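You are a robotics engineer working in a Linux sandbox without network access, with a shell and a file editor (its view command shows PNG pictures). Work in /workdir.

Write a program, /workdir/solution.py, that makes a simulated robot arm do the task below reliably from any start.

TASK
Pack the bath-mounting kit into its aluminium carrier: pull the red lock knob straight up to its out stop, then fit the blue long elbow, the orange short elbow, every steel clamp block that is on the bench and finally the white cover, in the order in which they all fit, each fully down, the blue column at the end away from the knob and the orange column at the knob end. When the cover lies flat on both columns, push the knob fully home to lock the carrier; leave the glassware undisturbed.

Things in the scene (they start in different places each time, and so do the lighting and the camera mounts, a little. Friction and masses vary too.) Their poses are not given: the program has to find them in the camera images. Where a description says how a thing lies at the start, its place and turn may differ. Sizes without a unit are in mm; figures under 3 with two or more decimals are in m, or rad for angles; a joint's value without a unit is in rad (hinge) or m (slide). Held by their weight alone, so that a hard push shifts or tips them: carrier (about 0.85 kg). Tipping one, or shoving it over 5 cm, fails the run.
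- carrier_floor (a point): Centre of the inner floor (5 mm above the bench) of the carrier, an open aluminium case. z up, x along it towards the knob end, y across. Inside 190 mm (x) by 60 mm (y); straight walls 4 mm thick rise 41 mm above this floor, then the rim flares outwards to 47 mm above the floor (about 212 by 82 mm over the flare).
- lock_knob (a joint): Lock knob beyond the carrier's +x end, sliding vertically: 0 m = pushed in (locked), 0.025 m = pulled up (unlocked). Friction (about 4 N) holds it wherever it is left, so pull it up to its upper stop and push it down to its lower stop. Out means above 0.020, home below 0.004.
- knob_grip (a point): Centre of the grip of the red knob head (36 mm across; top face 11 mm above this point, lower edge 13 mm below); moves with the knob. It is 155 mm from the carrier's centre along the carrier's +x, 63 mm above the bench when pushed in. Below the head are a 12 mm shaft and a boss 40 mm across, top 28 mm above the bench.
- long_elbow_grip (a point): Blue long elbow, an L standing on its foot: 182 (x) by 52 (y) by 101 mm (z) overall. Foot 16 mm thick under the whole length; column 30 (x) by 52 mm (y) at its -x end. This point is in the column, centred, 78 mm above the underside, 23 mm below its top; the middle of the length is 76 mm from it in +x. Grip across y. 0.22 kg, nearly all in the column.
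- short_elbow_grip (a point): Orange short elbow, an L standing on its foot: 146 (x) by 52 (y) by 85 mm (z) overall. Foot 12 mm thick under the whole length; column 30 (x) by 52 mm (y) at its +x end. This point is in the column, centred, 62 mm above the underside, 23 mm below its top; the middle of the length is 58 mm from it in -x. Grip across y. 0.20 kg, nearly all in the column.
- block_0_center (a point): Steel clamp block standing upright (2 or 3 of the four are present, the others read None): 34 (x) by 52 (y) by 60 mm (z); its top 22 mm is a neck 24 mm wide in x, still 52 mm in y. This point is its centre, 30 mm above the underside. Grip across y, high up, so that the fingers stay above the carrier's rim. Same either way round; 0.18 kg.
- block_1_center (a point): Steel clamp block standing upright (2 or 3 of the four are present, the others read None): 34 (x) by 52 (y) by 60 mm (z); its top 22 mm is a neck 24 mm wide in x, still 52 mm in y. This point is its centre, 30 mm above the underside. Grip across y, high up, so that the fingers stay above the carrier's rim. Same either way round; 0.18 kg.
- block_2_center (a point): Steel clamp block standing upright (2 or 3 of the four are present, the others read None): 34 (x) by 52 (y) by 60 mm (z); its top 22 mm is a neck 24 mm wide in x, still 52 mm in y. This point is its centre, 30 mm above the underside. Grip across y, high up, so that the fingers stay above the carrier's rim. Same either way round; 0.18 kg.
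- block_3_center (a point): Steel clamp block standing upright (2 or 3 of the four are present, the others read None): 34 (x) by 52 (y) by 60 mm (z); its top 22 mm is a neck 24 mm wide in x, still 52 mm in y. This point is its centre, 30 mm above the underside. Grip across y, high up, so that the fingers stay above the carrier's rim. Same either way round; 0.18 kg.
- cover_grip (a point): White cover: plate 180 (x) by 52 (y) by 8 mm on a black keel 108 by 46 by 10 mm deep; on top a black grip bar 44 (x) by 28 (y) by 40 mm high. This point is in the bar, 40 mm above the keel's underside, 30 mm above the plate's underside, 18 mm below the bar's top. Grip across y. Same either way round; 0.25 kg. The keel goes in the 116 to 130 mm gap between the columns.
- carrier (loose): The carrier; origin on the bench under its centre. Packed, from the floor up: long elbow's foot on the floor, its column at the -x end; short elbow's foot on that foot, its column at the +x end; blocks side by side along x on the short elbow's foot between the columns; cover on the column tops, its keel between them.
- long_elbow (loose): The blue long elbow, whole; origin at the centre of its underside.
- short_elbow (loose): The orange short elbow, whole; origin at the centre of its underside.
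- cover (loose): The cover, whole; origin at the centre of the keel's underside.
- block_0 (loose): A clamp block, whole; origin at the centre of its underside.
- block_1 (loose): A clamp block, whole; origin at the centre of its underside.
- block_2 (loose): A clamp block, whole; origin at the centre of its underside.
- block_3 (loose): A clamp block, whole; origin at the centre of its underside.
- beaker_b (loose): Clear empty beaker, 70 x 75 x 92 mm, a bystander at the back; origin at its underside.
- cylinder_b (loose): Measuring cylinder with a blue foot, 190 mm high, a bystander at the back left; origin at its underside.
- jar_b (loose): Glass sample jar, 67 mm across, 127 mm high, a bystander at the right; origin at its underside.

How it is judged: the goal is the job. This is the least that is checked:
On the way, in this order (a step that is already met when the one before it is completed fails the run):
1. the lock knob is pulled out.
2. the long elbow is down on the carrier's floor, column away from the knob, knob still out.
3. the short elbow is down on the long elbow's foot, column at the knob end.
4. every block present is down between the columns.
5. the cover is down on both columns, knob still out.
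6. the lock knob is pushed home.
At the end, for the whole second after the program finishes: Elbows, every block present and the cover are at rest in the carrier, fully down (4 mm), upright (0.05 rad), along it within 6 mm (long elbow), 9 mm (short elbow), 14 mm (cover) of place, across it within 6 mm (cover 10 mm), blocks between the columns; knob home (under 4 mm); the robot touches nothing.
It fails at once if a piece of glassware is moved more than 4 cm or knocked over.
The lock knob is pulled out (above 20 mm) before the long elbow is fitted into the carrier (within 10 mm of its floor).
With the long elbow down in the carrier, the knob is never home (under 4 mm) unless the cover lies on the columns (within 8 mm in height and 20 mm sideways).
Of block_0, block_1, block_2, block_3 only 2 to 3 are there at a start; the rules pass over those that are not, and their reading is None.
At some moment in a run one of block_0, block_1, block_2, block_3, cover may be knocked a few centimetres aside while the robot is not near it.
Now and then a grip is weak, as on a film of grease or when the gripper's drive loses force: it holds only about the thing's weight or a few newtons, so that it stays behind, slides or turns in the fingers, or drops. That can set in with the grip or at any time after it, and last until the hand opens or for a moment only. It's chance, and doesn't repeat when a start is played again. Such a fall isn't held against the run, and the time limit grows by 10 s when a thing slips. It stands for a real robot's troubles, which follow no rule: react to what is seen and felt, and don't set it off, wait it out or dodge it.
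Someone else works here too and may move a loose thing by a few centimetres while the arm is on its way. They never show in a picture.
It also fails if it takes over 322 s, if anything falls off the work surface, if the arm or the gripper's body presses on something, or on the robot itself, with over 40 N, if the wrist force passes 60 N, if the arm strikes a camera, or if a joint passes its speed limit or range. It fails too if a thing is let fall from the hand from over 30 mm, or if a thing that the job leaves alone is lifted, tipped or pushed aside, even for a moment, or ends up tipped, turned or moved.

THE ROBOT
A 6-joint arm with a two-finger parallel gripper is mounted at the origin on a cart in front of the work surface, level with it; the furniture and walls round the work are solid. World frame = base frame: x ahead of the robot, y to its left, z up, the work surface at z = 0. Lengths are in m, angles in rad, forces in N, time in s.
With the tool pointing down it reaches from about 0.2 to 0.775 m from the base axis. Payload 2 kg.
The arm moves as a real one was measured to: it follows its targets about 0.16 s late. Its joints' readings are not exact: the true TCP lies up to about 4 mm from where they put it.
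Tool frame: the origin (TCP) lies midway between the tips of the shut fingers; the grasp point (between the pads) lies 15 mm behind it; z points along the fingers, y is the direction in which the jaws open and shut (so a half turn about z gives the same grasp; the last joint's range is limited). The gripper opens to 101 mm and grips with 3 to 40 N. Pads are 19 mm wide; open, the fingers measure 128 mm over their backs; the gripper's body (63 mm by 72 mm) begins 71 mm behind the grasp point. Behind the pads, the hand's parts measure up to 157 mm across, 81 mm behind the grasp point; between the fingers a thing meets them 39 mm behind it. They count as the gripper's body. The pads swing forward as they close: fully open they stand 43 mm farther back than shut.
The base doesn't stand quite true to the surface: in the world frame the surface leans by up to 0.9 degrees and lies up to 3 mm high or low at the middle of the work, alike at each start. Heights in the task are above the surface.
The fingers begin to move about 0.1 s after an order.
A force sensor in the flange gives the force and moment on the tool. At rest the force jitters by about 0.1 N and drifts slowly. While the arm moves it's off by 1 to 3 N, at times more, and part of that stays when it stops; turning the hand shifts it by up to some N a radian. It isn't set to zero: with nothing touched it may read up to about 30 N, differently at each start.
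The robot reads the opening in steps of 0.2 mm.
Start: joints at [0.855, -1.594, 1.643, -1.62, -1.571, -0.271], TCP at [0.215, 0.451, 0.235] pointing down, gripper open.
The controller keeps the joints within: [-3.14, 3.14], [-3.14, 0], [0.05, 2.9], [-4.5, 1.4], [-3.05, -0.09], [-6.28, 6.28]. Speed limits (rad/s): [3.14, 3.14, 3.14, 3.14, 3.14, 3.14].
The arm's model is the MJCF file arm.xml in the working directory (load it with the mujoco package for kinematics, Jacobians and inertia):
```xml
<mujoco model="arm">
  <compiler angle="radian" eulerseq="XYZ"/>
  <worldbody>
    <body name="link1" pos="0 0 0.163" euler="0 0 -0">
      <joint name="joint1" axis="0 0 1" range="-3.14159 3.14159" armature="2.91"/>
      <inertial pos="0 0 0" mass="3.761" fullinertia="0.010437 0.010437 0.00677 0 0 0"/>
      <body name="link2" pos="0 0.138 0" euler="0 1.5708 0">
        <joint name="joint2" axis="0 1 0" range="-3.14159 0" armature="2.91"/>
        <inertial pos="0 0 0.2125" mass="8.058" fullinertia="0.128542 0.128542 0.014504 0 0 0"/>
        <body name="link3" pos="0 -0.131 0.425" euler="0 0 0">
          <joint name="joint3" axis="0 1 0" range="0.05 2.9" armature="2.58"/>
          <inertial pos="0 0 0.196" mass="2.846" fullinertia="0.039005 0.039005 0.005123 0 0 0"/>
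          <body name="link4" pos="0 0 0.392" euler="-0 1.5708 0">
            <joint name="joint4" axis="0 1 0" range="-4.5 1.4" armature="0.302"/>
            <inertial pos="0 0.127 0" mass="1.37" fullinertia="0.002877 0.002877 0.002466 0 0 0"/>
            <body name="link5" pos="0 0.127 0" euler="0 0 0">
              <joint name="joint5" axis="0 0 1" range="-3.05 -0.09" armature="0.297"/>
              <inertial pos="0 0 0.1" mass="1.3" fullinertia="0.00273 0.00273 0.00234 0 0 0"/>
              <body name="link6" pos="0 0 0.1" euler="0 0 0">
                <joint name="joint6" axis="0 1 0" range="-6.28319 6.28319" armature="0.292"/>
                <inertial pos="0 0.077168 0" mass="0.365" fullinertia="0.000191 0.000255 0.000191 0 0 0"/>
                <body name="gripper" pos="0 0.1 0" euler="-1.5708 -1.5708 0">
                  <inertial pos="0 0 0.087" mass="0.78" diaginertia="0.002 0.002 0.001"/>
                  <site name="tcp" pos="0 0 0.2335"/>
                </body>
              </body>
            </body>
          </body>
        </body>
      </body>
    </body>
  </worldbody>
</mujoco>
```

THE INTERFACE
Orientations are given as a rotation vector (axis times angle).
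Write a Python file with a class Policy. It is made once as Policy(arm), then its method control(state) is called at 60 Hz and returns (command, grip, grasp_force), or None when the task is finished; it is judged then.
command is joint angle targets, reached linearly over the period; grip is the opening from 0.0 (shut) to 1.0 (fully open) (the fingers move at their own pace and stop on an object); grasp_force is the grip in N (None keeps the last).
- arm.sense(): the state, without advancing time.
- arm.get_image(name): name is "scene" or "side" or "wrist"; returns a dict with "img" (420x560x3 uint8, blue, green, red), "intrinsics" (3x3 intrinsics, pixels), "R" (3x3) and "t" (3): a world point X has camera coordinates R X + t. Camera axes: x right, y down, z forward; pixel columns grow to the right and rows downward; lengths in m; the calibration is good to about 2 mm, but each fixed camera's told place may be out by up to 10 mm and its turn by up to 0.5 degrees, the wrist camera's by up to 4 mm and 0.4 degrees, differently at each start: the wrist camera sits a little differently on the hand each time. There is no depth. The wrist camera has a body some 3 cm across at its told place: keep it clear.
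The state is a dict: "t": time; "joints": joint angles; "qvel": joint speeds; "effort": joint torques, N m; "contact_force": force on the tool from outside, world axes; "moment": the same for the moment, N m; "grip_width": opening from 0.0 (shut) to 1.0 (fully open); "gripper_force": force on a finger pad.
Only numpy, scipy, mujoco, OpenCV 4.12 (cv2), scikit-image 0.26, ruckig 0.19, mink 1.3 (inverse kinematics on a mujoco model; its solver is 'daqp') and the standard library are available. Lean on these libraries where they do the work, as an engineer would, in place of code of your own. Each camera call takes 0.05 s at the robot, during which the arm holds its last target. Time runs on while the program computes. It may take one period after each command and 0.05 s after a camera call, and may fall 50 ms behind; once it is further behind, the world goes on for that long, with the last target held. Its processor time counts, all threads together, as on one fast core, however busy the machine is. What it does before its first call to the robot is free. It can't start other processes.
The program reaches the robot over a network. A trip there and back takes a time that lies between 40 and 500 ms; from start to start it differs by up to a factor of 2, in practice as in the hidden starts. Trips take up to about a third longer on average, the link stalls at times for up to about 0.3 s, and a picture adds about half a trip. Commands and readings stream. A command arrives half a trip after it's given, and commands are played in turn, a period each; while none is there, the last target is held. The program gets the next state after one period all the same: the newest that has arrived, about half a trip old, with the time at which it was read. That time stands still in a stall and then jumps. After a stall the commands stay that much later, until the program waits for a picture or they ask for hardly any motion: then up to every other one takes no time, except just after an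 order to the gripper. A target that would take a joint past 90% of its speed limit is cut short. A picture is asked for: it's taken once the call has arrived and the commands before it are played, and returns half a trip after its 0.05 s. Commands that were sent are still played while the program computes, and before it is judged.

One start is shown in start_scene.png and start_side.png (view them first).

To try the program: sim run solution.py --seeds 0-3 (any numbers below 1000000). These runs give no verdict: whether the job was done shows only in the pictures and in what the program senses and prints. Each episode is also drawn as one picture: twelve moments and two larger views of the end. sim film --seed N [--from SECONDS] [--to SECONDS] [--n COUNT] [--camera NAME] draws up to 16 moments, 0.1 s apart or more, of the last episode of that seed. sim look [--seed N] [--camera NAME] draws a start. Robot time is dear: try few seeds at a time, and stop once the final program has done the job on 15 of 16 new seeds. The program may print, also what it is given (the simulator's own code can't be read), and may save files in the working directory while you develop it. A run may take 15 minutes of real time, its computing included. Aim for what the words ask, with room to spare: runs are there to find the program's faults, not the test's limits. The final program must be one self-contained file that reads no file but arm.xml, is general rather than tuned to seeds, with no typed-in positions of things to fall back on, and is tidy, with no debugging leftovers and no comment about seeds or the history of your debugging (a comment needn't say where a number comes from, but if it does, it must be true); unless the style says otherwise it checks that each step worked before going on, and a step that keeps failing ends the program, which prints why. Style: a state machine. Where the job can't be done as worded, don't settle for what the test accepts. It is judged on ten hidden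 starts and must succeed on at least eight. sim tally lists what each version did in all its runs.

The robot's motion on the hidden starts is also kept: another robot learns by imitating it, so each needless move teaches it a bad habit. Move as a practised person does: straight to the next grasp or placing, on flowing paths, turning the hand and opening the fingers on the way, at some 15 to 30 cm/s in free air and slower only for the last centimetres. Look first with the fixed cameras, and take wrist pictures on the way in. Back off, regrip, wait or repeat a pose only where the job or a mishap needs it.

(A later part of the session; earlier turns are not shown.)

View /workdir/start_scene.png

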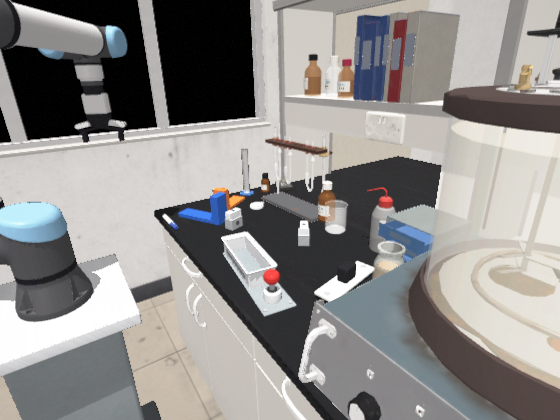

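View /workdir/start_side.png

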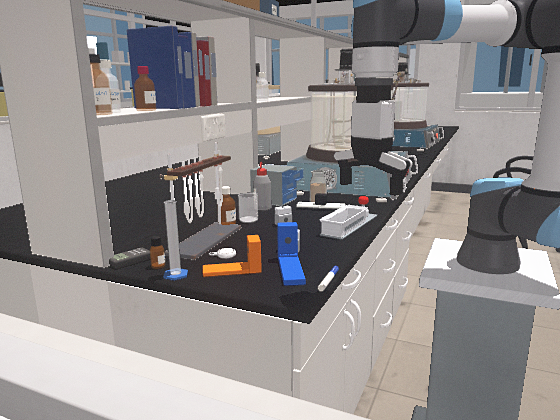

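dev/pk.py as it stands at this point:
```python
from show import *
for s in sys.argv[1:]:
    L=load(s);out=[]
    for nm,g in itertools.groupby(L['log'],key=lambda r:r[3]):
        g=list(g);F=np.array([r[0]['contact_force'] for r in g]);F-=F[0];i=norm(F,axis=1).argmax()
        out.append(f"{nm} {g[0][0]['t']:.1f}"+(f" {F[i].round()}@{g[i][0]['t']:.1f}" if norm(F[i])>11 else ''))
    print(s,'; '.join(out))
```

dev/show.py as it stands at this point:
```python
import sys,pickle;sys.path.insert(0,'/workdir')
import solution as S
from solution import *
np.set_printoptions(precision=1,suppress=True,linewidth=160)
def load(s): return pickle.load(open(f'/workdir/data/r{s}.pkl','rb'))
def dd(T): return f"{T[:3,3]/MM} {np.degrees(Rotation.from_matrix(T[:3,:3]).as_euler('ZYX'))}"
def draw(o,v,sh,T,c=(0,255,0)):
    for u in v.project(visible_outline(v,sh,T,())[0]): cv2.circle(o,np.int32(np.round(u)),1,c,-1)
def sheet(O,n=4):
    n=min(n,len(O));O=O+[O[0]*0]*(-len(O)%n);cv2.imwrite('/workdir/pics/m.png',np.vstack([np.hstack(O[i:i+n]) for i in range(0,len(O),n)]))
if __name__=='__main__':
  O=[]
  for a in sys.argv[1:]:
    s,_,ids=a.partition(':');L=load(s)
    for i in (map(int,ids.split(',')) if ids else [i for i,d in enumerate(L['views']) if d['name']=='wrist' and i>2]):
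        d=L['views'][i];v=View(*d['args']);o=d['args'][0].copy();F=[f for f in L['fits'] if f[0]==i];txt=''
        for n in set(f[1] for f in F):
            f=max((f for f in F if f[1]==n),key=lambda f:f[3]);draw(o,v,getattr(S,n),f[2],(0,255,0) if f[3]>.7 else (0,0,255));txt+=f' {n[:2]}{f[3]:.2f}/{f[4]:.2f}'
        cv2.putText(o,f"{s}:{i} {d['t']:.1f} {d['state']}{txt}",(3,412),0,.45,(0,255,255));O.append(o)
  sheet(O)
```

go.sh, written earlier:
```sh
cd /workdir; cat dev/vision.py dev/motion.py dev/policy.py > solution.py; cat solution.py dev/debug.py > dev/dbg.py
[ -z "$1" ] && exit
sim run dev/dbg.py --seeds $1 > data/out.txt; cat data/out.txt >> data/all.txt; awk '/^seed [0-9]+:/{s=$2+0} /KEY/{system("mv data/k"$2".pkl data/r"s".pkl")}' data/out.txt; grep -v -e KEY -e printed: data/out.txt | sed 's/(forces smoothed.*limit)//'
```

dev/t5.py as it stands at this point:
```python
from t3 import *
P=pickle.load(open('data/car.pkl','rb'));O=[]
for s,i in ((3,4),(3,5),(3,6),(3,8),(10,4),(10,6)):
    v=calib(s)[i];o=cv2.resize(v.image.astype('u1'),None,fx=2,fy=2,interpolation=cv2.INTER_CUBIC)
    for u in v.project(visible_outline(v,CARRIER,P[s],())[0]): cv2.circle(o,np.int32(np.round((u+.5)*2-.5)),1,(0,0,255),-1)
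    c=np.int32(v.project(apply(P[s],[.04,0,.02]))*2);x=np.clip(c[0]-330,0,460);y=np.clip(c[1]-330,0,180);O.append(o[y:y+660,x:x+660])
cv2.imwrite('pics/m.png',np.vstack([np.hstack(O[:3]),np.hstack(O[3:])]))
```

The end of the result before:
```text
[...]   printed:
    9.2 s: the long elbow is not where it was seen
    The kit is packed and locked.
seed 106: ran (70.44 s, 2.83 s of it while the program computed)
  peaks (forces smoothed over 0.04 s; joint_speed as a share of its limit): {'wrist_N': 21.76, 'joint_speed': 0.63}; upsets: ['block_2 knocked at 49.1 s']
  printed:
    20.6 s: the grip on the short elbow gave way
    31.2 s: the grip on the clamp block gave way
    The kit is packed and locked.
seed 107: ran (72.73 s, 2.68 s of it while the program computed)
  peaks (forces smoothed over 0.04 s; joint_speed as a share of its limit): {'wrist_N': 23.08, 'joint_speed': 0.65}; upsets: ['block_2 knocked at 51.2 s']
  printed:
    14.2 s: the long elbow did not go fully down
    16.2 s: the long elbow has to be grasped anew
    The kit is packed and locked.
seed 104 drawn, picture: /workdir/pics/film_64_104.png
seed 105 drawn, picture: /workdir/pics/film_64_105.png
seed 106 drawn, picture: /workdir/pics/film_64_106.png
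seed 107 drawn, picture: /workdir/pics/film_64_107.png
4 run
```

```bash
cd /workdir && sim film --seed 107 --from 9.5 --to 24.5 --n 16 --camera wrist; cat > dev/ends.py <<'E'
import cv2,sys,glob,os,numpy as np
R=[]
for s in sys.argv[1:]:
    f=max(glob.glob(f'pics/film_*_{s}.png'),key=os.path.getmtime);I=cv2.imread(f)
    z=lambda a:cv2.resize(a,(400,300),interpolation=cv2.INTER_CUBIC)
    R.append(np.hstack([cv2.putText(z(I[65:200,70:250]),s,(5,25),0,.9,(0,0,255),2),z(I[515:650,970:1150]),z(I[675:,:600]),z(I[790:1030,700:1020])]))
cv2.imwrite('pics/m.png',np.vstack(R))
E
python dev/ends.py 104 105 106 107; cp $(ls -t pics/part_*_107.png|head -1) pics/p.png
```

View /workdir/pics/m.png

View /workdir/pics/p.png

```text
picture: /workdir/pics/part_6_107.png
```

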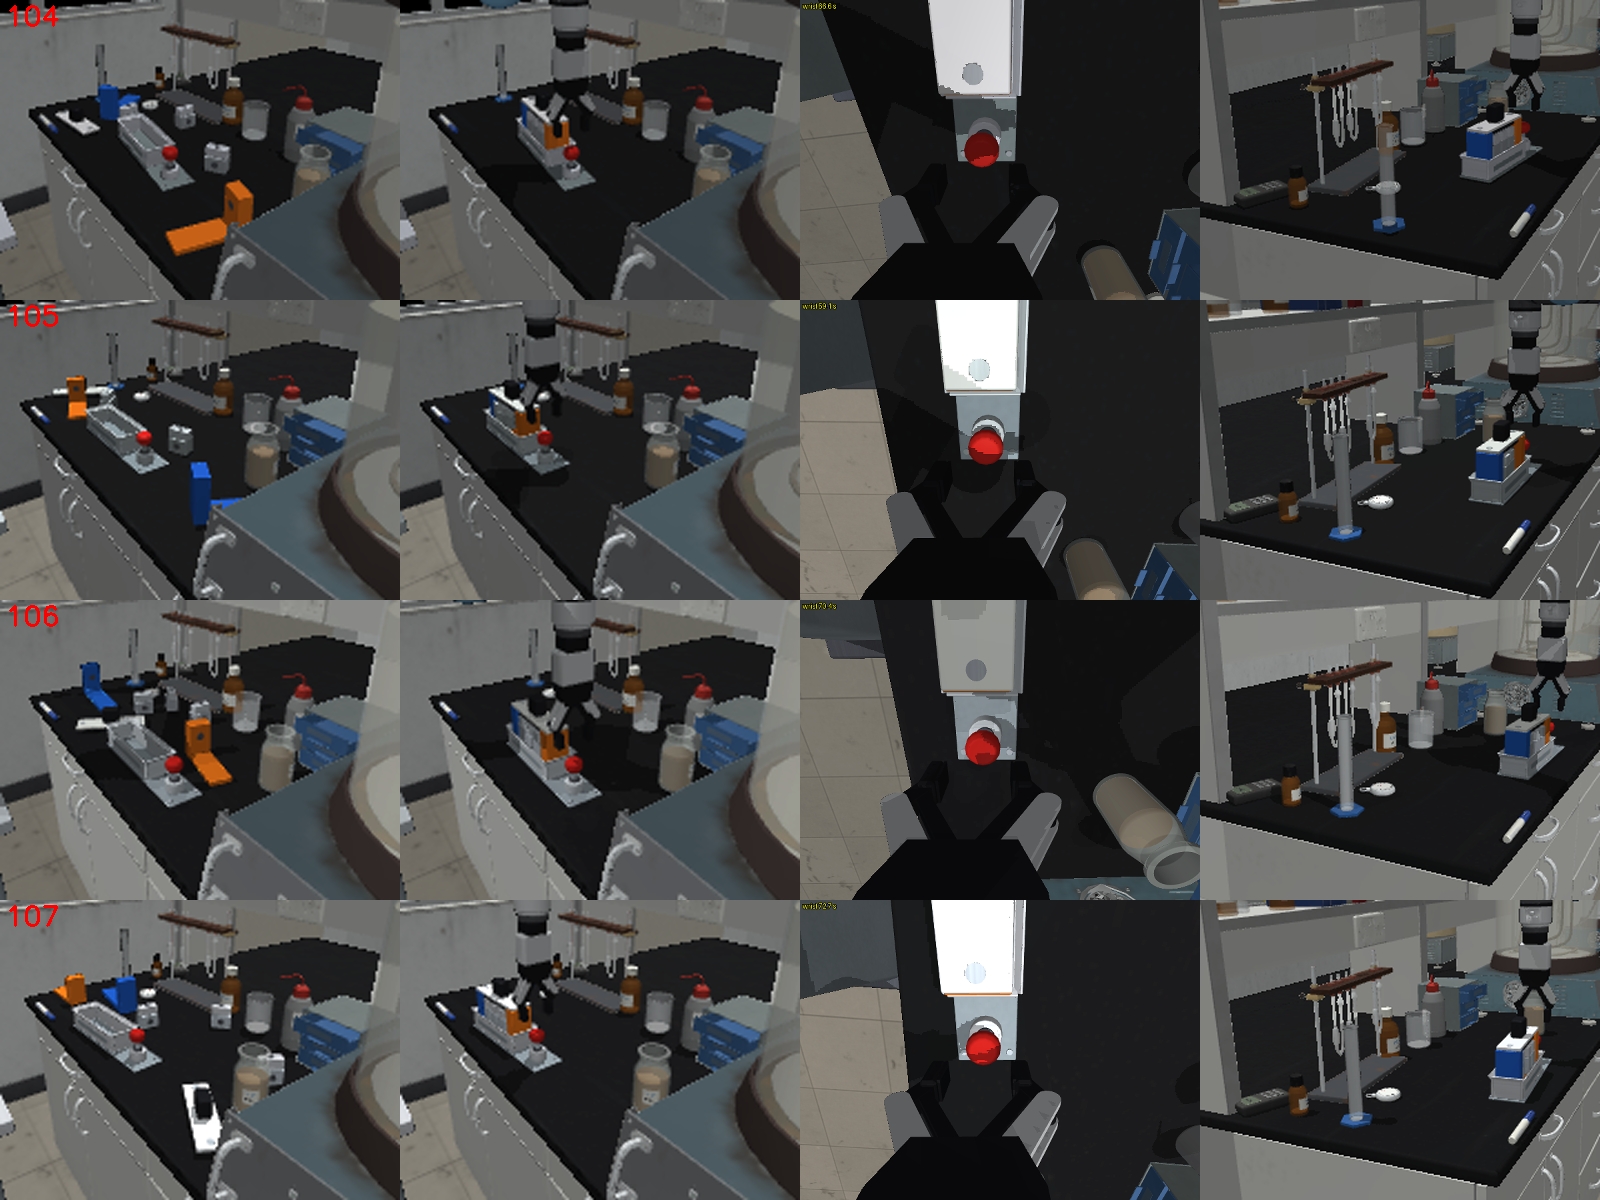

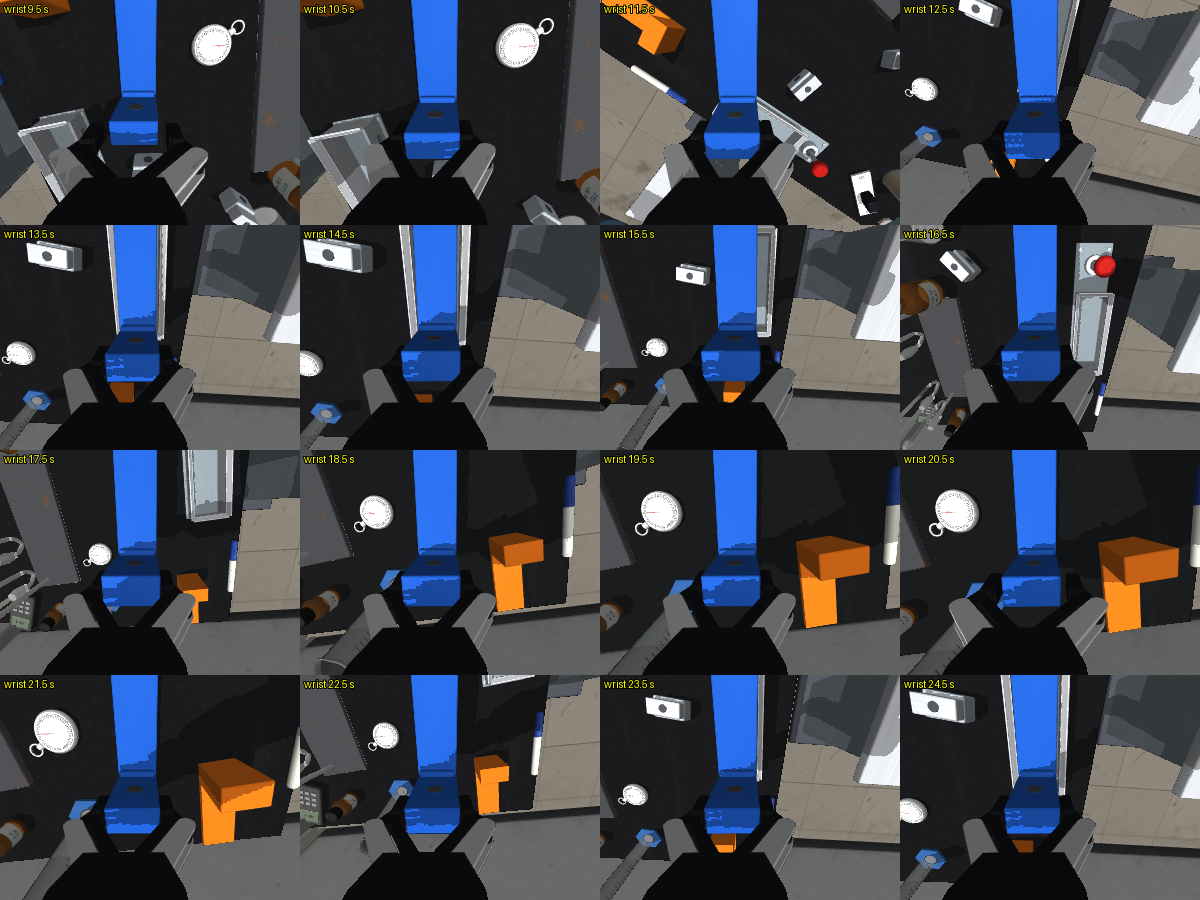

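```bash
cd /workdir && sim film --seed 107 --from 14.2 --to 26 --n 4 --camera side; cp $(ls -t pics/part_*_107.png|head -1) pics/p.png; bash dev/go.sh 107 | grep -v drawn; python dev/pk.py 107
```

View /workdir/pics/p.png

```text
picture: /workdir/pics/part_7_107.png
seed 107: ran (62.63 s, 2.25 s of it while the program computed)
  peaks : {'wrist_N': 23.21, 'joint_speed': 0.65}; upsets: ['block_2 knocked at 51.2 s']
    The kit is packed and locked.
    k-0.9 k24.0 h1.00 c1.00 [lo -0.1] h1.00 c1.00 [sh 0.4] h0.98 c1.00 [cl -1.4] h0.98 c1.00 [cl 1.5] h0.90 c1.00 [cl -1.4] h0.86 c1.00 [co 1.2] c1.00 k23.8 k-0.4
1 run
107 survey 0.0; reach_knob 0.6; pull_knob 2.8; choose 6.6; reach_part 6.8; pick 8.5; carry 10.1; align 12.6; insert 12.7; release 14.9 [  4.  -1. -11.]@15.1; choose 15.2; reach_part 15.2; pick 17.5; carry 18.9 [  5.   4. -24.]@19.4; align 21.2; insert 21.4 [-1.  1. 13.]@23.2; release 23.2 [  2.  -2. -13.]@23.4; choose 23.4; reach_part 23.4; pick 24.7; carry 26.2 [  7.  -2. -22.]@26.7; align 27.8; insert 27.9; release 30.4 [  2.  -2. -12.]@30.6; choose 30.6; reach_part 30.6; pick 32.7; carry 34.2; align 36.5; insert 36.7; release 38.9; choose 39.1; reach_part 39.1; pick 41.5; carry 43.0 [  5.  -3. -20.]@43.3; align 45.4; insert 45.6; release 48.1 [-4.  1. 14.]@48.2; choose 48.3; reach_part 48.3; pick 50.4; carry 51.9 [  5.  -5. -26.]@52.4; align 54.4; insert 54.6; release 55.5 [-3.  1. 12.]@55.6; return_to_knob 55.8; push_knob 56.9 [-8.  2. 23.]@59.6
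```

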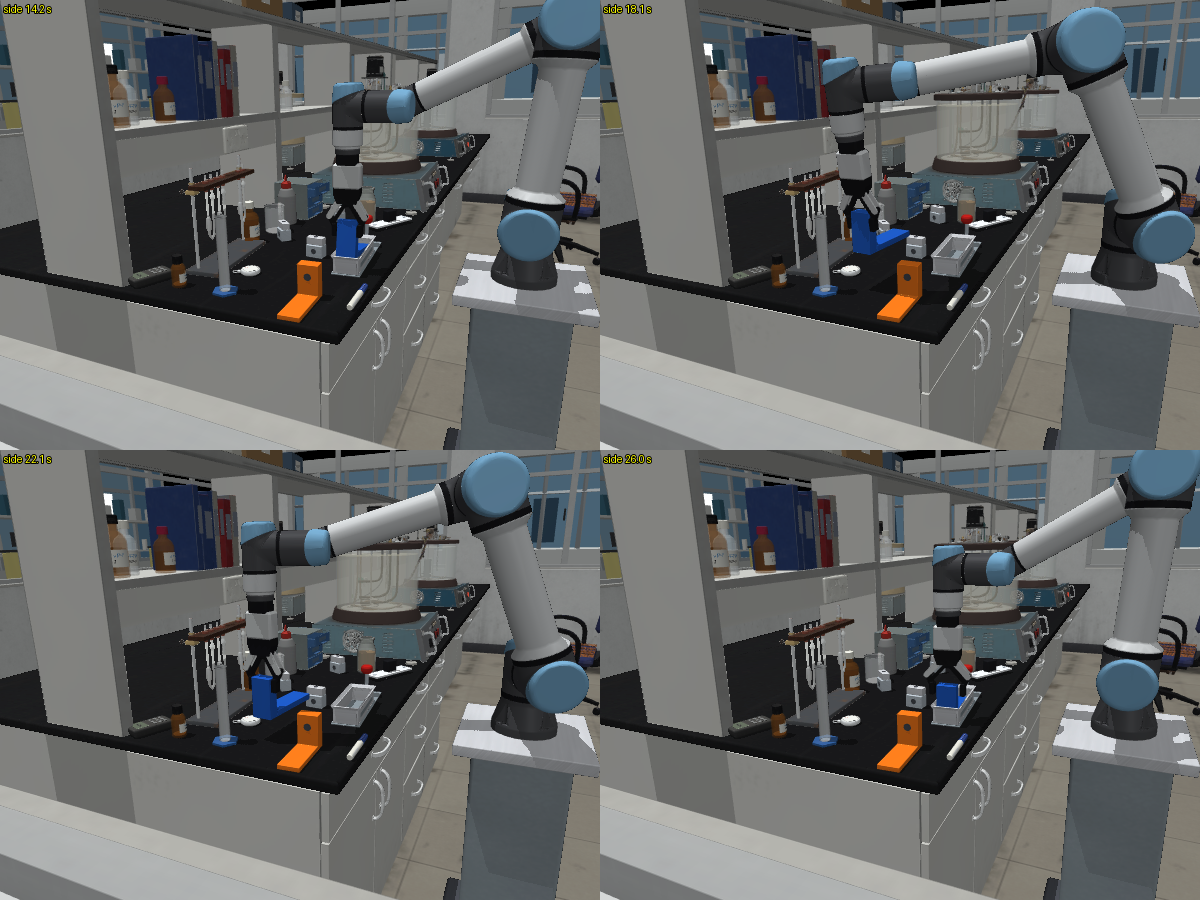

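```bash
cd /workdir && python dev/lg.py 107 12.7 15.1 6; cat dev/lg.py; python - <<'E'
import sys;sys.path.insert(0,'dev')
from show import *
L=load('107')
for i,v in enumerate(L['views']):
    if v['carrier'] is not None:
        p=v['parts'][0][1]
        print(i,v['state'],v['part'],(v['carrier'][:3,3]*1e3).round(1),np.degrees(yaw_of(v['carrier'])).round(2), None if p is None else ((inv(v['carrier'])@p)[:3,3]*1e3).round(1))
E
```

```text
12.82 insert cmd 179.8 [420.4 122.9 181. ] [-5.1  4.2  0.2] w51.9 f17.5
12.93 insert cmd 172.9 [420.5 122.9 180.7] [-4.9  4.7 -0.4] w51.9 f17.2
13.03 insert cmd 159.5 [421.2 122.8 179.6] [-5.1  5.   0.5] w51.9 f17.2
13.12 insert cmd 144.5 [422.1 122.7 174.3] [-4.6  5.   0.7] w51.9 f17.2
13.22 insert cmd 130.2 [422.4 122.7 164.7] [-4.9  5.3  0.6] w51.9 f17.2
13.32 insert cmd 120.5 [422.5 122.7 149.9] [-5.3  5.  -0. ] w51.9 f17.2
13.43 insert cmd 114.2 [422.4 122.7 136.1] [-5.9  4.6  0.1] w51.9 f17.2
13.53 insert cmd 109.2 [422.3 122.7 125. ] [-5.8  4.7 -0.5] w51.9 f17.2
13.62 insert cmd 104.2 [422.3 122.7 117.3] [-5.3  4.4 -0.2] w51.9 f17.2
13.72 insert cmd 99.2 [422.3 122.7 111.4] [-5.   4.7 -0.5] w51.9 f17.2
13.82 insert cmd 94.2 [422.3 122.7 106.2] [-5.2  4.5 -0. ] w51.9 f17.2
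13.93 insert cmd 89.2 [422.3 122.7 101.1] [-5.1  4.6  0.3] w51.9 f17.2
14.03 insert cmd 84.2 [422.3 122.7  96.1] [-5.2  4.6 -0.1] w51.9 f17.2
14.12 insert cmd 79.2 [422.3 122.7  91.1] [-5.1  4.6 -0.2] w51.9 f17.2
14.22 insert cmd 74.2 [422.3 122.7  86.1] [-4.9  4.8 -0.3] w51.9 f17.2
14.32 insert cmd 69.6 [422.3 122.7  81.1] [-5.5  4.8 -0.2] w51.9 f17.2
14.43 insert cmd 67.3 [422.3 122.7  76.1] [-5.   4.6 -0.6] w51.9 f17.2
14.53 insert cmd 66.1 [422.3 122.7  71.5] [-4.7  5.4 -0.6] w51.9 f17.2
14.62 insert cmd 64.9 [422.2 122.7  68.5] [-4.9  4.9 -0.4] w51.9 f17.2
14.72 insert cmd 63.7 [422.3 122.7  66.7] [-5.   5.2  1.6] w51.9 f17.3
14.82 insert cmd 62.5 [422.4 122.6  65.4] [-4.9  5.6  1.7] w51.9 f17.2
14.93 insert cmd 64.2 [422.4 122.6  64.2] [-7.1  6.1  7.2] w51.9 f17.2
15.09 release cmd 64.2 [423.1 122.6  63.7] [-4.3  4.5  6.7] w51.9 f10.5
from show import *
L=load(sys.argv[1]);a,b=map(float,sys.argv[2:4]);M=Motion(L['log'][0][0]['joints'])
for st,T,op,nm in L['log'][::int(sys.argv[4]) if len(sys.argv)>4 else 4]:
    if a<=st['t']<=b: print('%.2f'%st['t'],nm,'cmd %.1f'%(T[2,3]/MM),M.forward(st['joints'])[:3,3]/MM,st['contact_force'],'w%.1f f%.1f'%(st['grip_width']*101,st['gripper_force']))
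3 reach_knob None [430.5  38.   -2.3] -85.16 None
4 pull_knob None [427.7  46.5   2.3] -84.82 [-166.   146.5   -1.8]
5 pull_knob None [427.7  46.5   2.3] -84.82 [-166.   146.5   -1.8]
6 reach_part long elbow [427.7  46.5   2.3] -84.82 [-166.   146.5   -1.8]
7 align long elbow [427.7  46.5   2.3] -84.82 [ -2.6   2.8 130.6]
8 reach_part short elbow [429.4  46.6   2.3] -84.72 [-0.5 -0.   4.9]
9 align short elbow [429.4  46.6   2.3] -84.72 [-0.5 -0.   4.9]
10 reach_part clamp block [427.4  46.4   2.3] -84.6 [-0.5  2.   4.9]
11 align clamp block [427.4  46.4   2.3] -84.6 [-0.5  2.   4.9]
12 reach_part clamp block [428.2  46.4   2.3] -84.7 [-1.5  2.2  4.9]
13 align clamp block [428.2  46.4   2.3] -84.7 [-1.5  2.2  4.9]
14 reach_part clamp block [427.9  46.4   2.2] -84.67 [-1.8  1.6  4.9]
15 align clamp block [427.9  46.4   2.2] -84.67 [-1.8  1.6  4.9]
16 reach_part cover [427.6  46.3   2.2] -84.67 [-1.7  2.   5. ]
17 align cover [427.6  46.3   2.2] -84.67 [-1.7  2.   5. ]
18 return_to_knob cover [427.8  46.3   2.2] -84.67 [-1.8  1.9  5. ]
19 push_knob cover [427.1  46.5   2.2] -84.7 [-1.5  2.6  5. ]
20 push_knob cover [427.1  46.5   2.2] -84.7 [-1.5  2.6  5. ]
21 end cover [427.1  46.5   2.2] -84.7 [-1.5  2.6  5. ]
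22 end cover [427.1  46.5   2.2] -84.7 [-1.5  2.6  5. ]
23 end cover [427.1  46.5   2.2] -84.7 [-1.5  2.6  5. ]
```

```bash
cd /workdir && sim run solution.py --seeds 108-111 | grep -v drawn; python dev/ends.py 108 109 110 111
```

View /workdir/pics/m.png

```text
seed 108: ran (63.08 s, 1.99 s of it while the program computed)
  peaks (forces smoothed over 0.04 s; joint_speed as a share of its limit): {'wrist_N': 24.1, 'joint_speed': 0.54}; upsets: ['long_elbow was moved 27 mm at 8.9 s', 'block_1 knocked at 53.9 s']
  printed:
    The kit is packed and locked.
seed 109: ran (55.03 s, 2.79 s of it while the program computed)
  peaks (forces smoothed over 0.04 s; joint_speed as a share of its limit): {'wrist_N': 25.04, 'joint_speed': 0.65}
  printed:
    The kit is packed and locked.
seed 110: ran (61.89 s, 3.23 s of it while the program computed)
  peaks (forces smoothed over 0.04 s; joint_speed as a share of its limit): {'wrist_N': 23.92, 'joint_speed': 0.68}; upsets: ['block_2 knocked at 48.8 s']
  printed:
    47.8 s: the grip on the cover gave way
    The kit is packed and locked.
seed 111: ran (55.27 s, 3.08 s of it while the program computed)
  peaks (forces smoothed over 0.04 s; joint_speed as a share of its limit): {'wrist_N': 24.23, 'joint_speed': 0.62}; upsets: ['block_2 knocked at 12.8 s']
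  printed:
    The kit is packed and locked.
4 run
```

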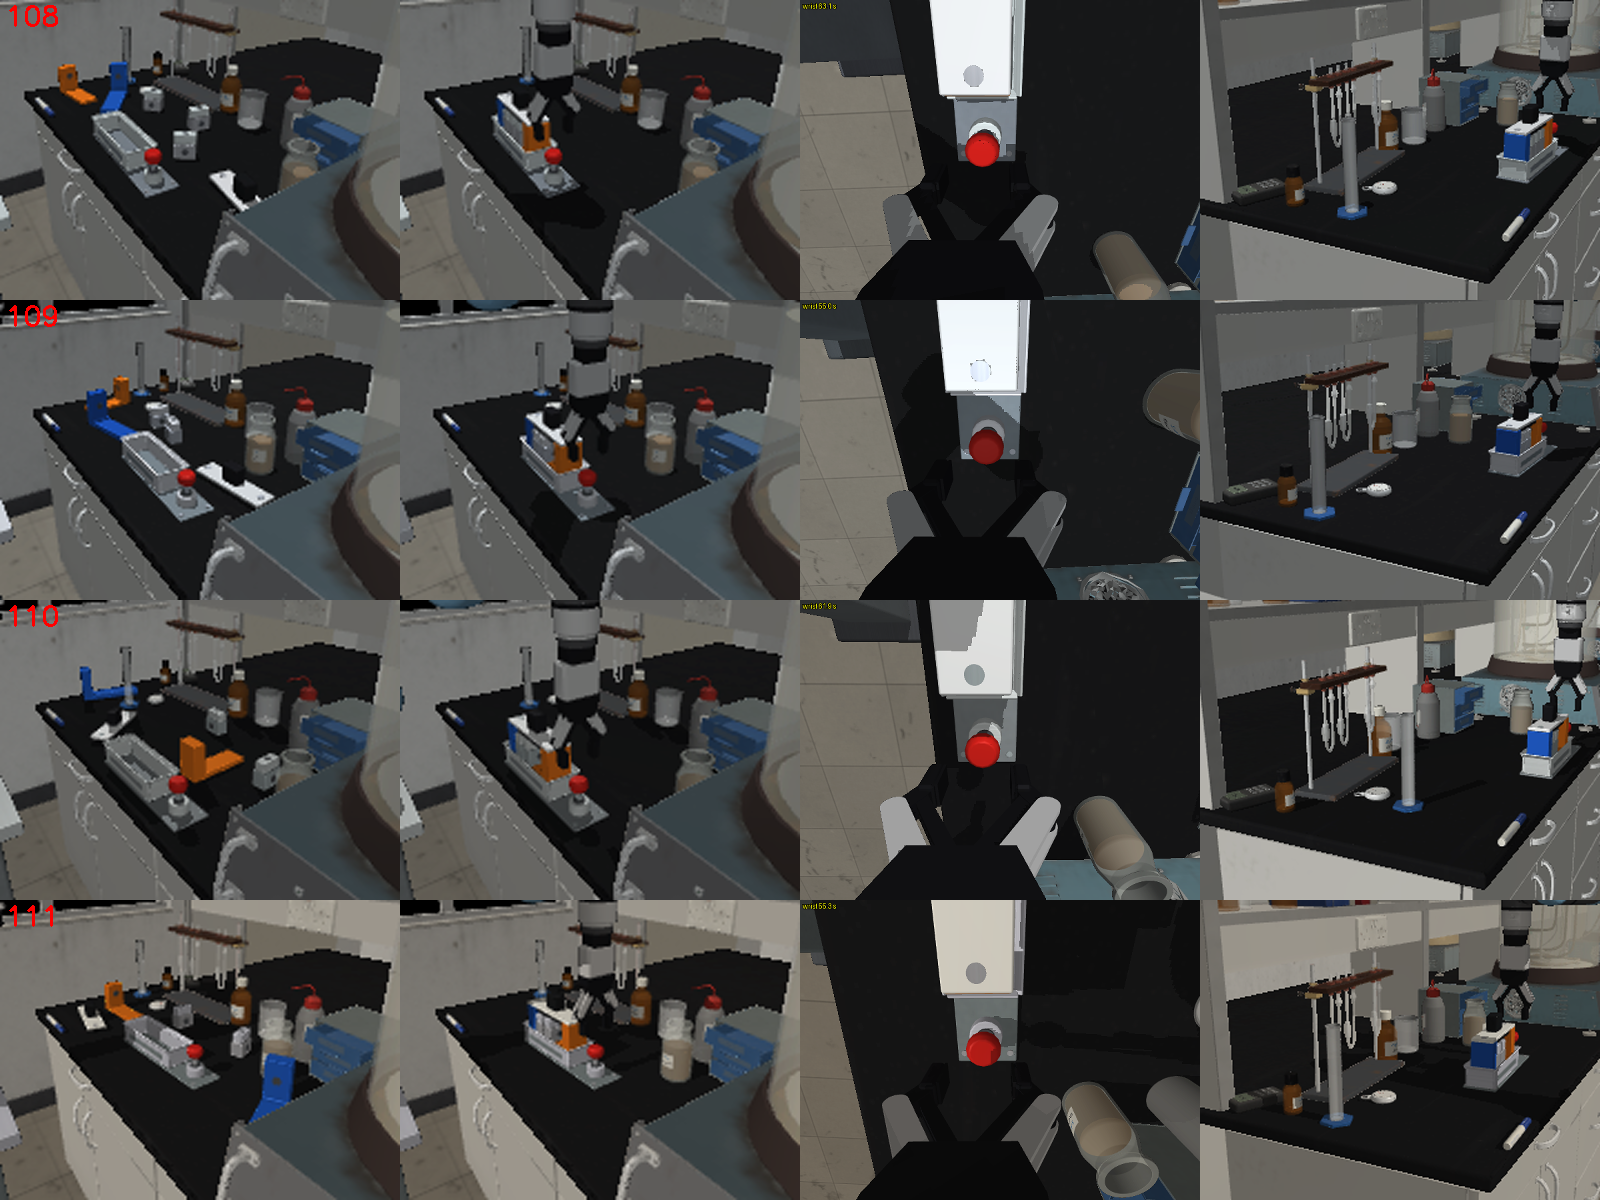

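```bash
cd /workdir && sim run solution.py --seeds 112-115 | grep -v drawn; python dev/ends.py 112 113 114 115
```

View /workdir/pics/m.png

```text
seed 112: ran (58.82 s, 3.01 s of it while the program computed)
  peaks (forces smoothed over 0.04 s; joint_speed as a share of its limit): {'wrist_N': 24.63, 'joint_speed': 0.66}
  printed:
    11.8 s: the grip on the long elbow gave way
    The kit is packed and locked.
seed 113: ran (62.91 s, 1.8 s of it while the program computed)
  peaks (forces smoothed over 0.04 s; joint_speed as a share of its limit): {'wrist_N': 23.6, 'joint_speed': 0.65}
  printed:
    The kit is packed and locked.
seed 114: ran (62.84 s, 2.53 s of it while the program computed)
  peaks (forces smoothed over 0.04 s; joint_speed as a share of its limit): {'wrist_N': 24.82, 'joint_speed': 0.67}; upsets: ['block_0 knocked at 8.9 s']
  printed:
    The kit is packed and locked.
seed 115: ran (62.88 s, 2.02 s of it while the program computed)
  peaks (forces smoothed over 0.04 s; joint_speed as a share of its limit): {'wrist_N': 25.13, 'joint_speed': 0.65}; upsets: ['block_0 knocked at 36.9 s']
  printed:
    The kit is packed and locked.
4 run
```

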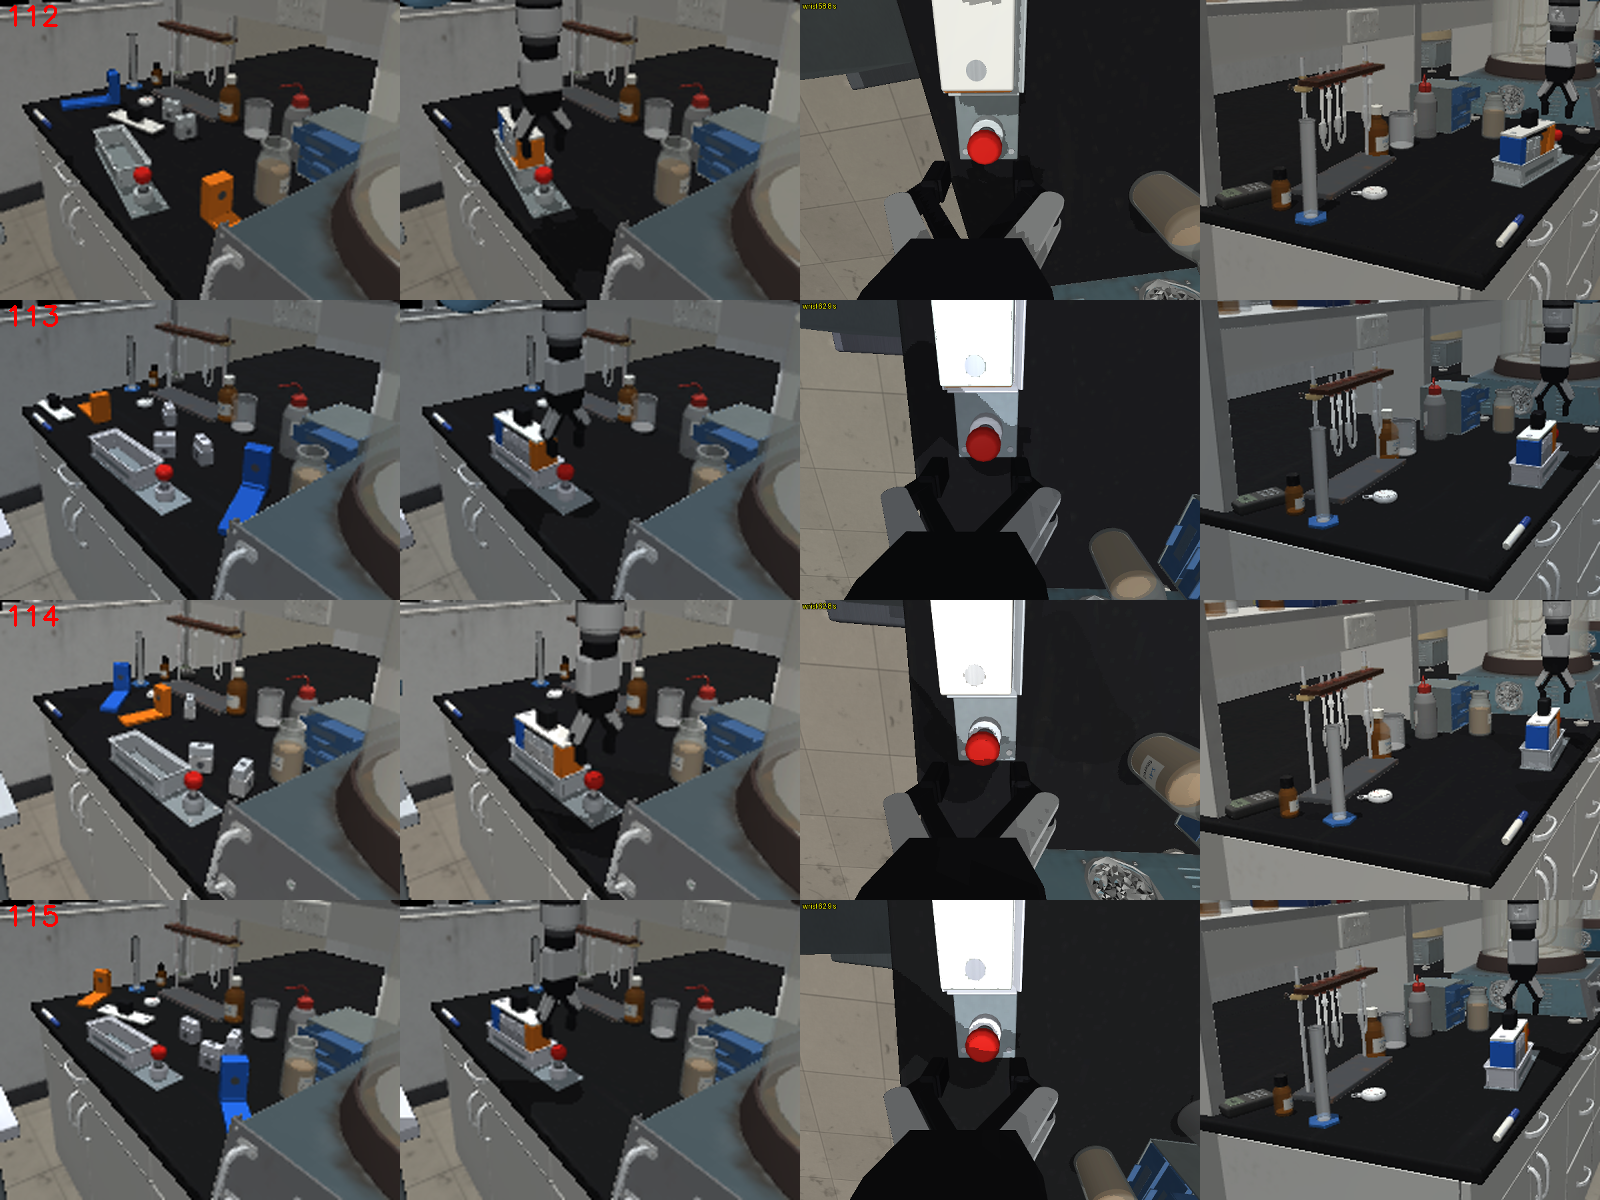

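```bash
cd /workdir && cat > dev/chk.py <<'E'
import subprocess,cv2,numpy as np
def film(*a):
    o=subprocess.run(['sim','film',*map(str,a)],capture_output=True,text=True).stdout
    return cv2.imread(o.split('picture:')[1].split()[0])
O=[]
for s in range(100,116):
    I=film('--seed',s,'--n',4,'--camera','scene');h,w=I.shape[0]//2,I.shape[1]//2
    a,b=I[:h,:w],I[h:,w:]
    d=cv2.absdiff(a,b).max(2)>12;o=a.copy();o[d]=o[d]*.5+np.array([127,0,127])
    O.append(cv2.putText(cv2.resize(o[140:380,150:470],(400,300)),str(s),(5,25),0,.8,(0,255,255),2))
cv2.imwrite('pics/m.png',np.vstack([np.hstack(O[i:i+4]) for i in range(0,16,4)]))
R=[]
for s,t in [(102,46.8),(103,58.3),(104,20.3),(106,20.6),(106,31.2),(110,47.8),(112,11.8)]:
    I=film('--seed',s,'--from',t-.2,'--to',t+3.8,'--n',9,'--camera','wrist');h,w=I.shape[0]//3,I.shape[1]//3
    R.append(np.hstack([cv2.resize(I[i*h:i*h+h,j*w:j*w+w],(200,150)) for i in range(3) for j in range(3)]))
cv2.imwrite('pics/p.png',np.vstack(R))
E
python dev/chk.py; sim tally | tail -8; grep -n -i -E "seed|debug|pickle|open\(" solution.py; wc -l solution.py
```

View /workdir/pics/m.png

View /workdir/pics/p.png

```text
version 12, dev/dbg.py: 1 runs, on seeds 18; peak wrist force 23 N, highest fall 0 mm, largest shift of a thing to be left alone 0 mm
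version 13, dev/dbg.py: 4 runs, on seeds 25-28; peak wrist force 26 N, highest fall 60 mm, largest shift of a thing to be left alone 0 mm
version 14, dev/dbg.py: 2 runs, on seeds 27,29; peak wrist force 25 N, highest fall 67 mm, largest shift of a thing to be left alone 0 mm
version 15, dev/dbg.py: 1 runs, on seeds 31; peak wrist force 24 N, highest fall 52 mm, largest shift of a thing to be left alone 0 mm
version 16, dev/dbg.py: 1 runs, on seeds 32; peak wrist force 45 N, highest fall 12 mm, largest shift of a thing to be left alone 0 mm
version 17, dev/dbg.py: 1 runs, on seeds 33; peak wrist force 23 N, highest fall 81 mm, largest shift of a thing to be left alone 0 mm
version 18, solution.py as it stands: 16 runs, on seeds 100-115; peak wrist force 25 N, highest fall 0 mm, largest shift of a thing to be left alone 0 mm
version 19, dev/dbg.py: 1 runs, on seeds 107; peak wrist force 23 N, highest fall 0 mm, largest shift of a thing to be left alone 0 mm
1677 solution.py
```

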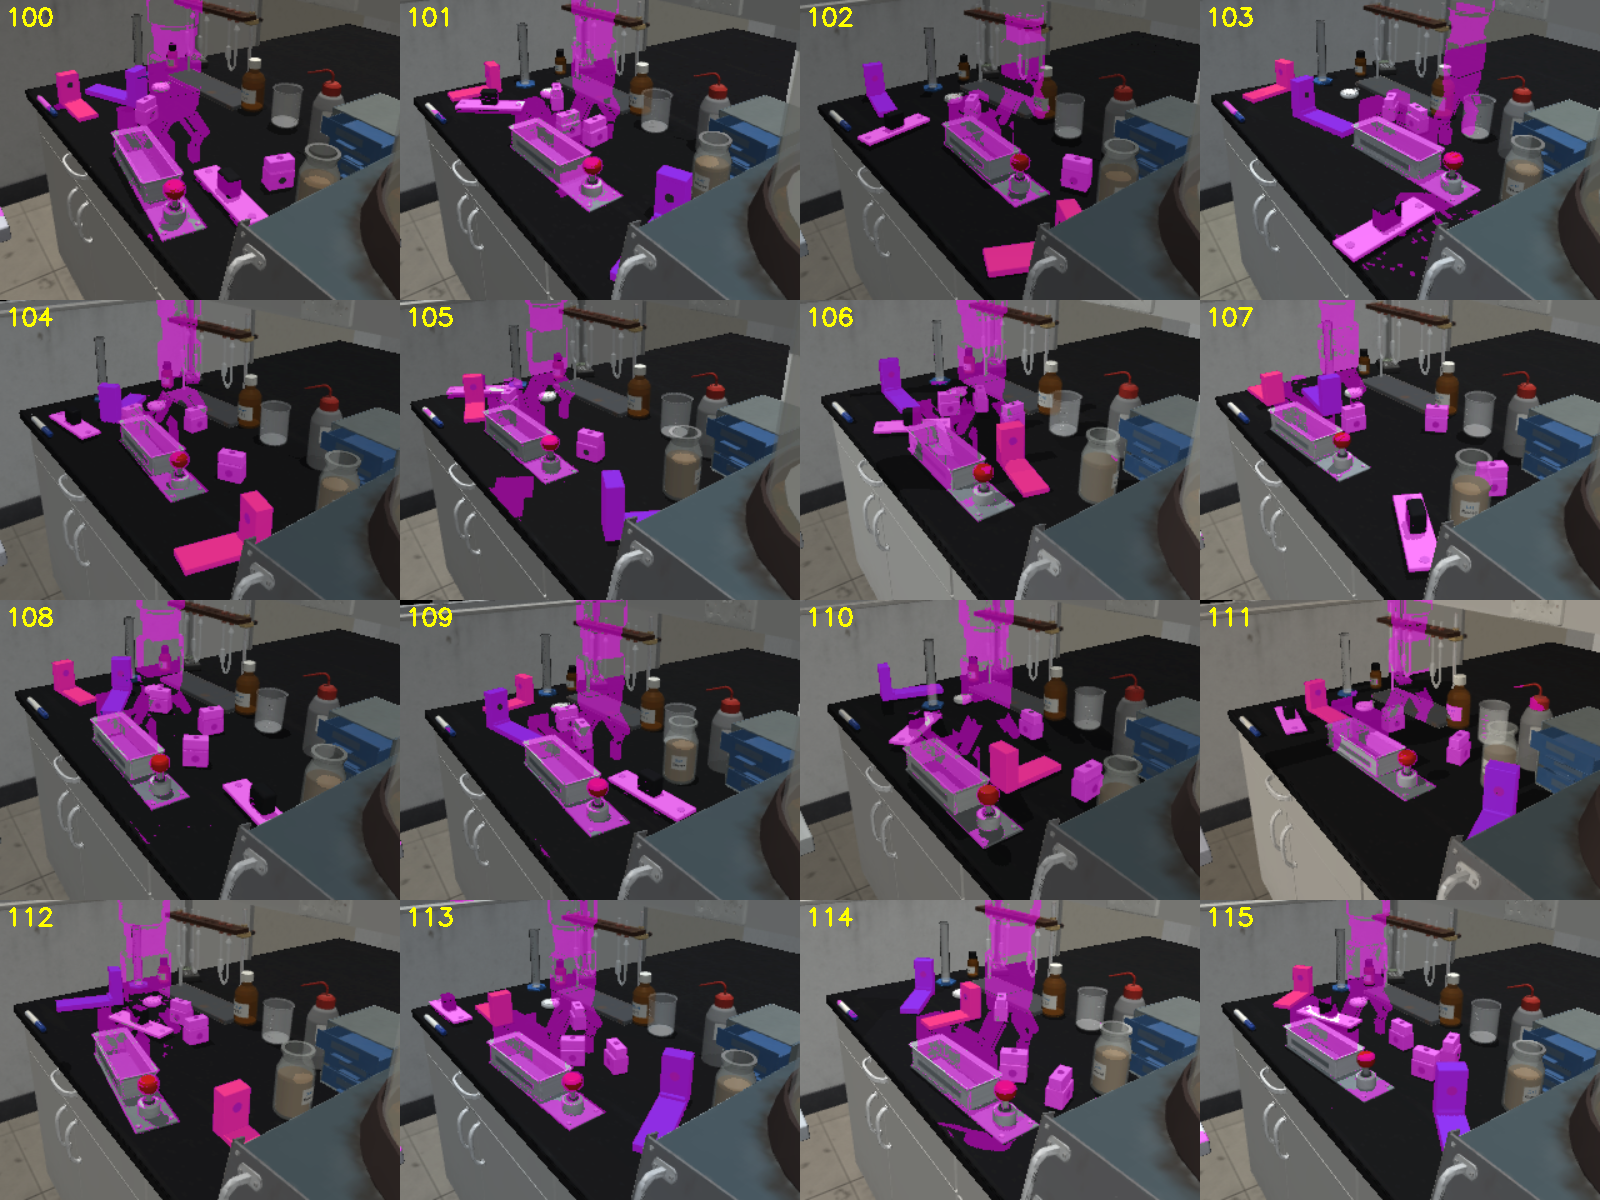

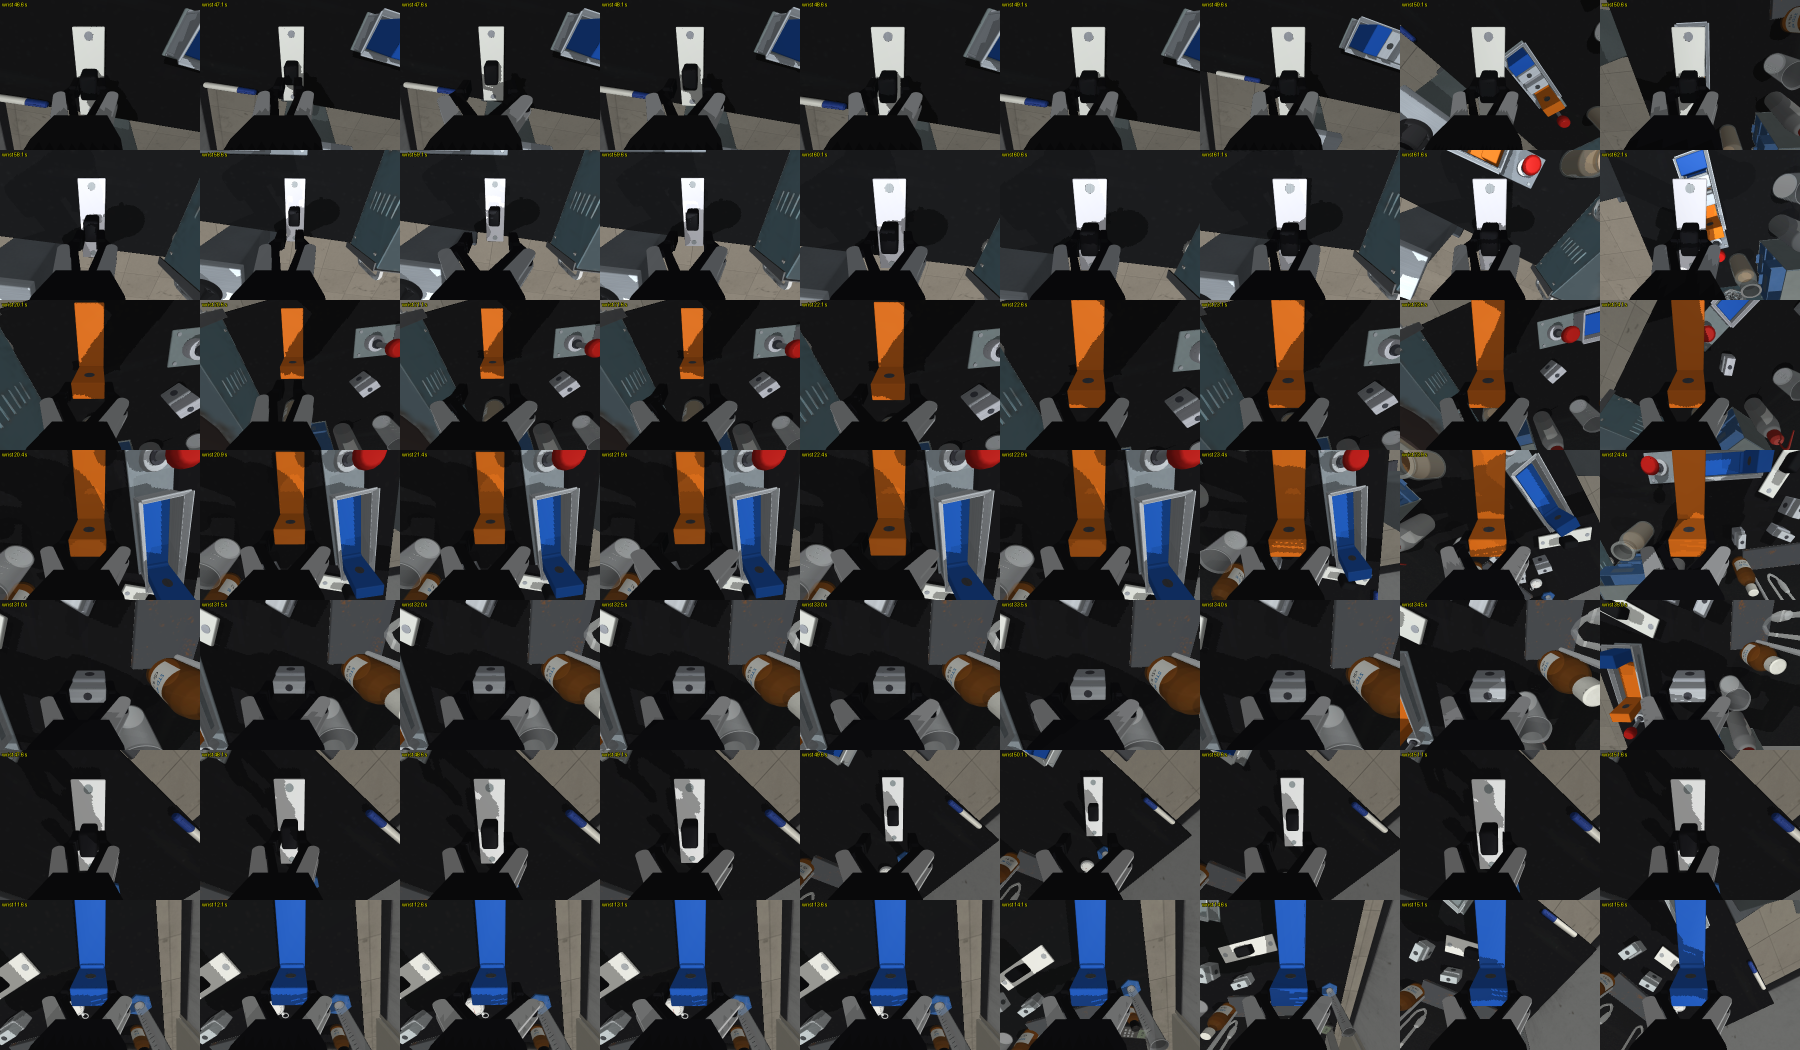

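```bash
cd /workdir && sim tally
```

```text
versions 1-7: 28 runs
version 8, dev/dbg.py: 8 runs, on seeds 7,9,13-18; peak wrist force 54 N, highest fall 61 mm, largest shift of a thing to be left alone 267 mm
version 9, dev/dbg.py: 6 runs, on seeds 15,23-24,30,40,46; peak wrist force 25 N, highest fall 0 mm, largest shift of a thing to be left alone 2 mm
version 10, dev/dbg.py: 1 runs, on seeds 19; peak wrist force 23 N, highest fall 0 mm, largest shift of a thing to be left alone 0 mm
version 11, dev/dbg.py: 3 runs, on seeds 20-22; peak wrist force 11 N, highest fall 747 mm, largest shift of a thing to be left alone 0 mm
version 12, dev/dbg.py: 1 runs, on seeds 18; peak wrist force 23 N, highest fall 0 mm, largest shift of a thing to be left alone 0 mm
version 13, dev/dbg.py: 4 runs, on seeds 25-28; peak wrist force 26 N, highest fall 60 mm, largest shift of a thing to be left alone 0 mm
version 14, dev/dbg.py: 2 runs, on seeds 27,29; peak wrist force 25 N, highest fall 67 mm, largest shift of a thing to be left alone 0 mm
version 15, dev/dbg.py: 1 runs, on seeds 31; peak wrist force 24 N, highest fall 52 mm, largest shift of a thing to be left alone 0 mm
version 16, dev/dbg.py: 1 runs, on seeds 32; peak wrist force 45 N, highest fall 12 mm, largest shift of a thing to be left alone 0 mm
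version 17, dev/dbg.py: 1 runs, on seeds 33; peak wrist force 23 N, highest fall 81 mm, largest shift of a thing to be left alone 0 mm
version 18, solution.py as it stands: 16 runs, on seeds 100-115; peak wrist force 25 N, highest fall 0 mm, largest shift of a thing to be left alone 0 mm
version 19, dev/dbg.py: 1 runs, on seeds 107; peak wrist force 23 N, highest fall 0 mm, largest shift of a thing to be left alone 0 mm
```

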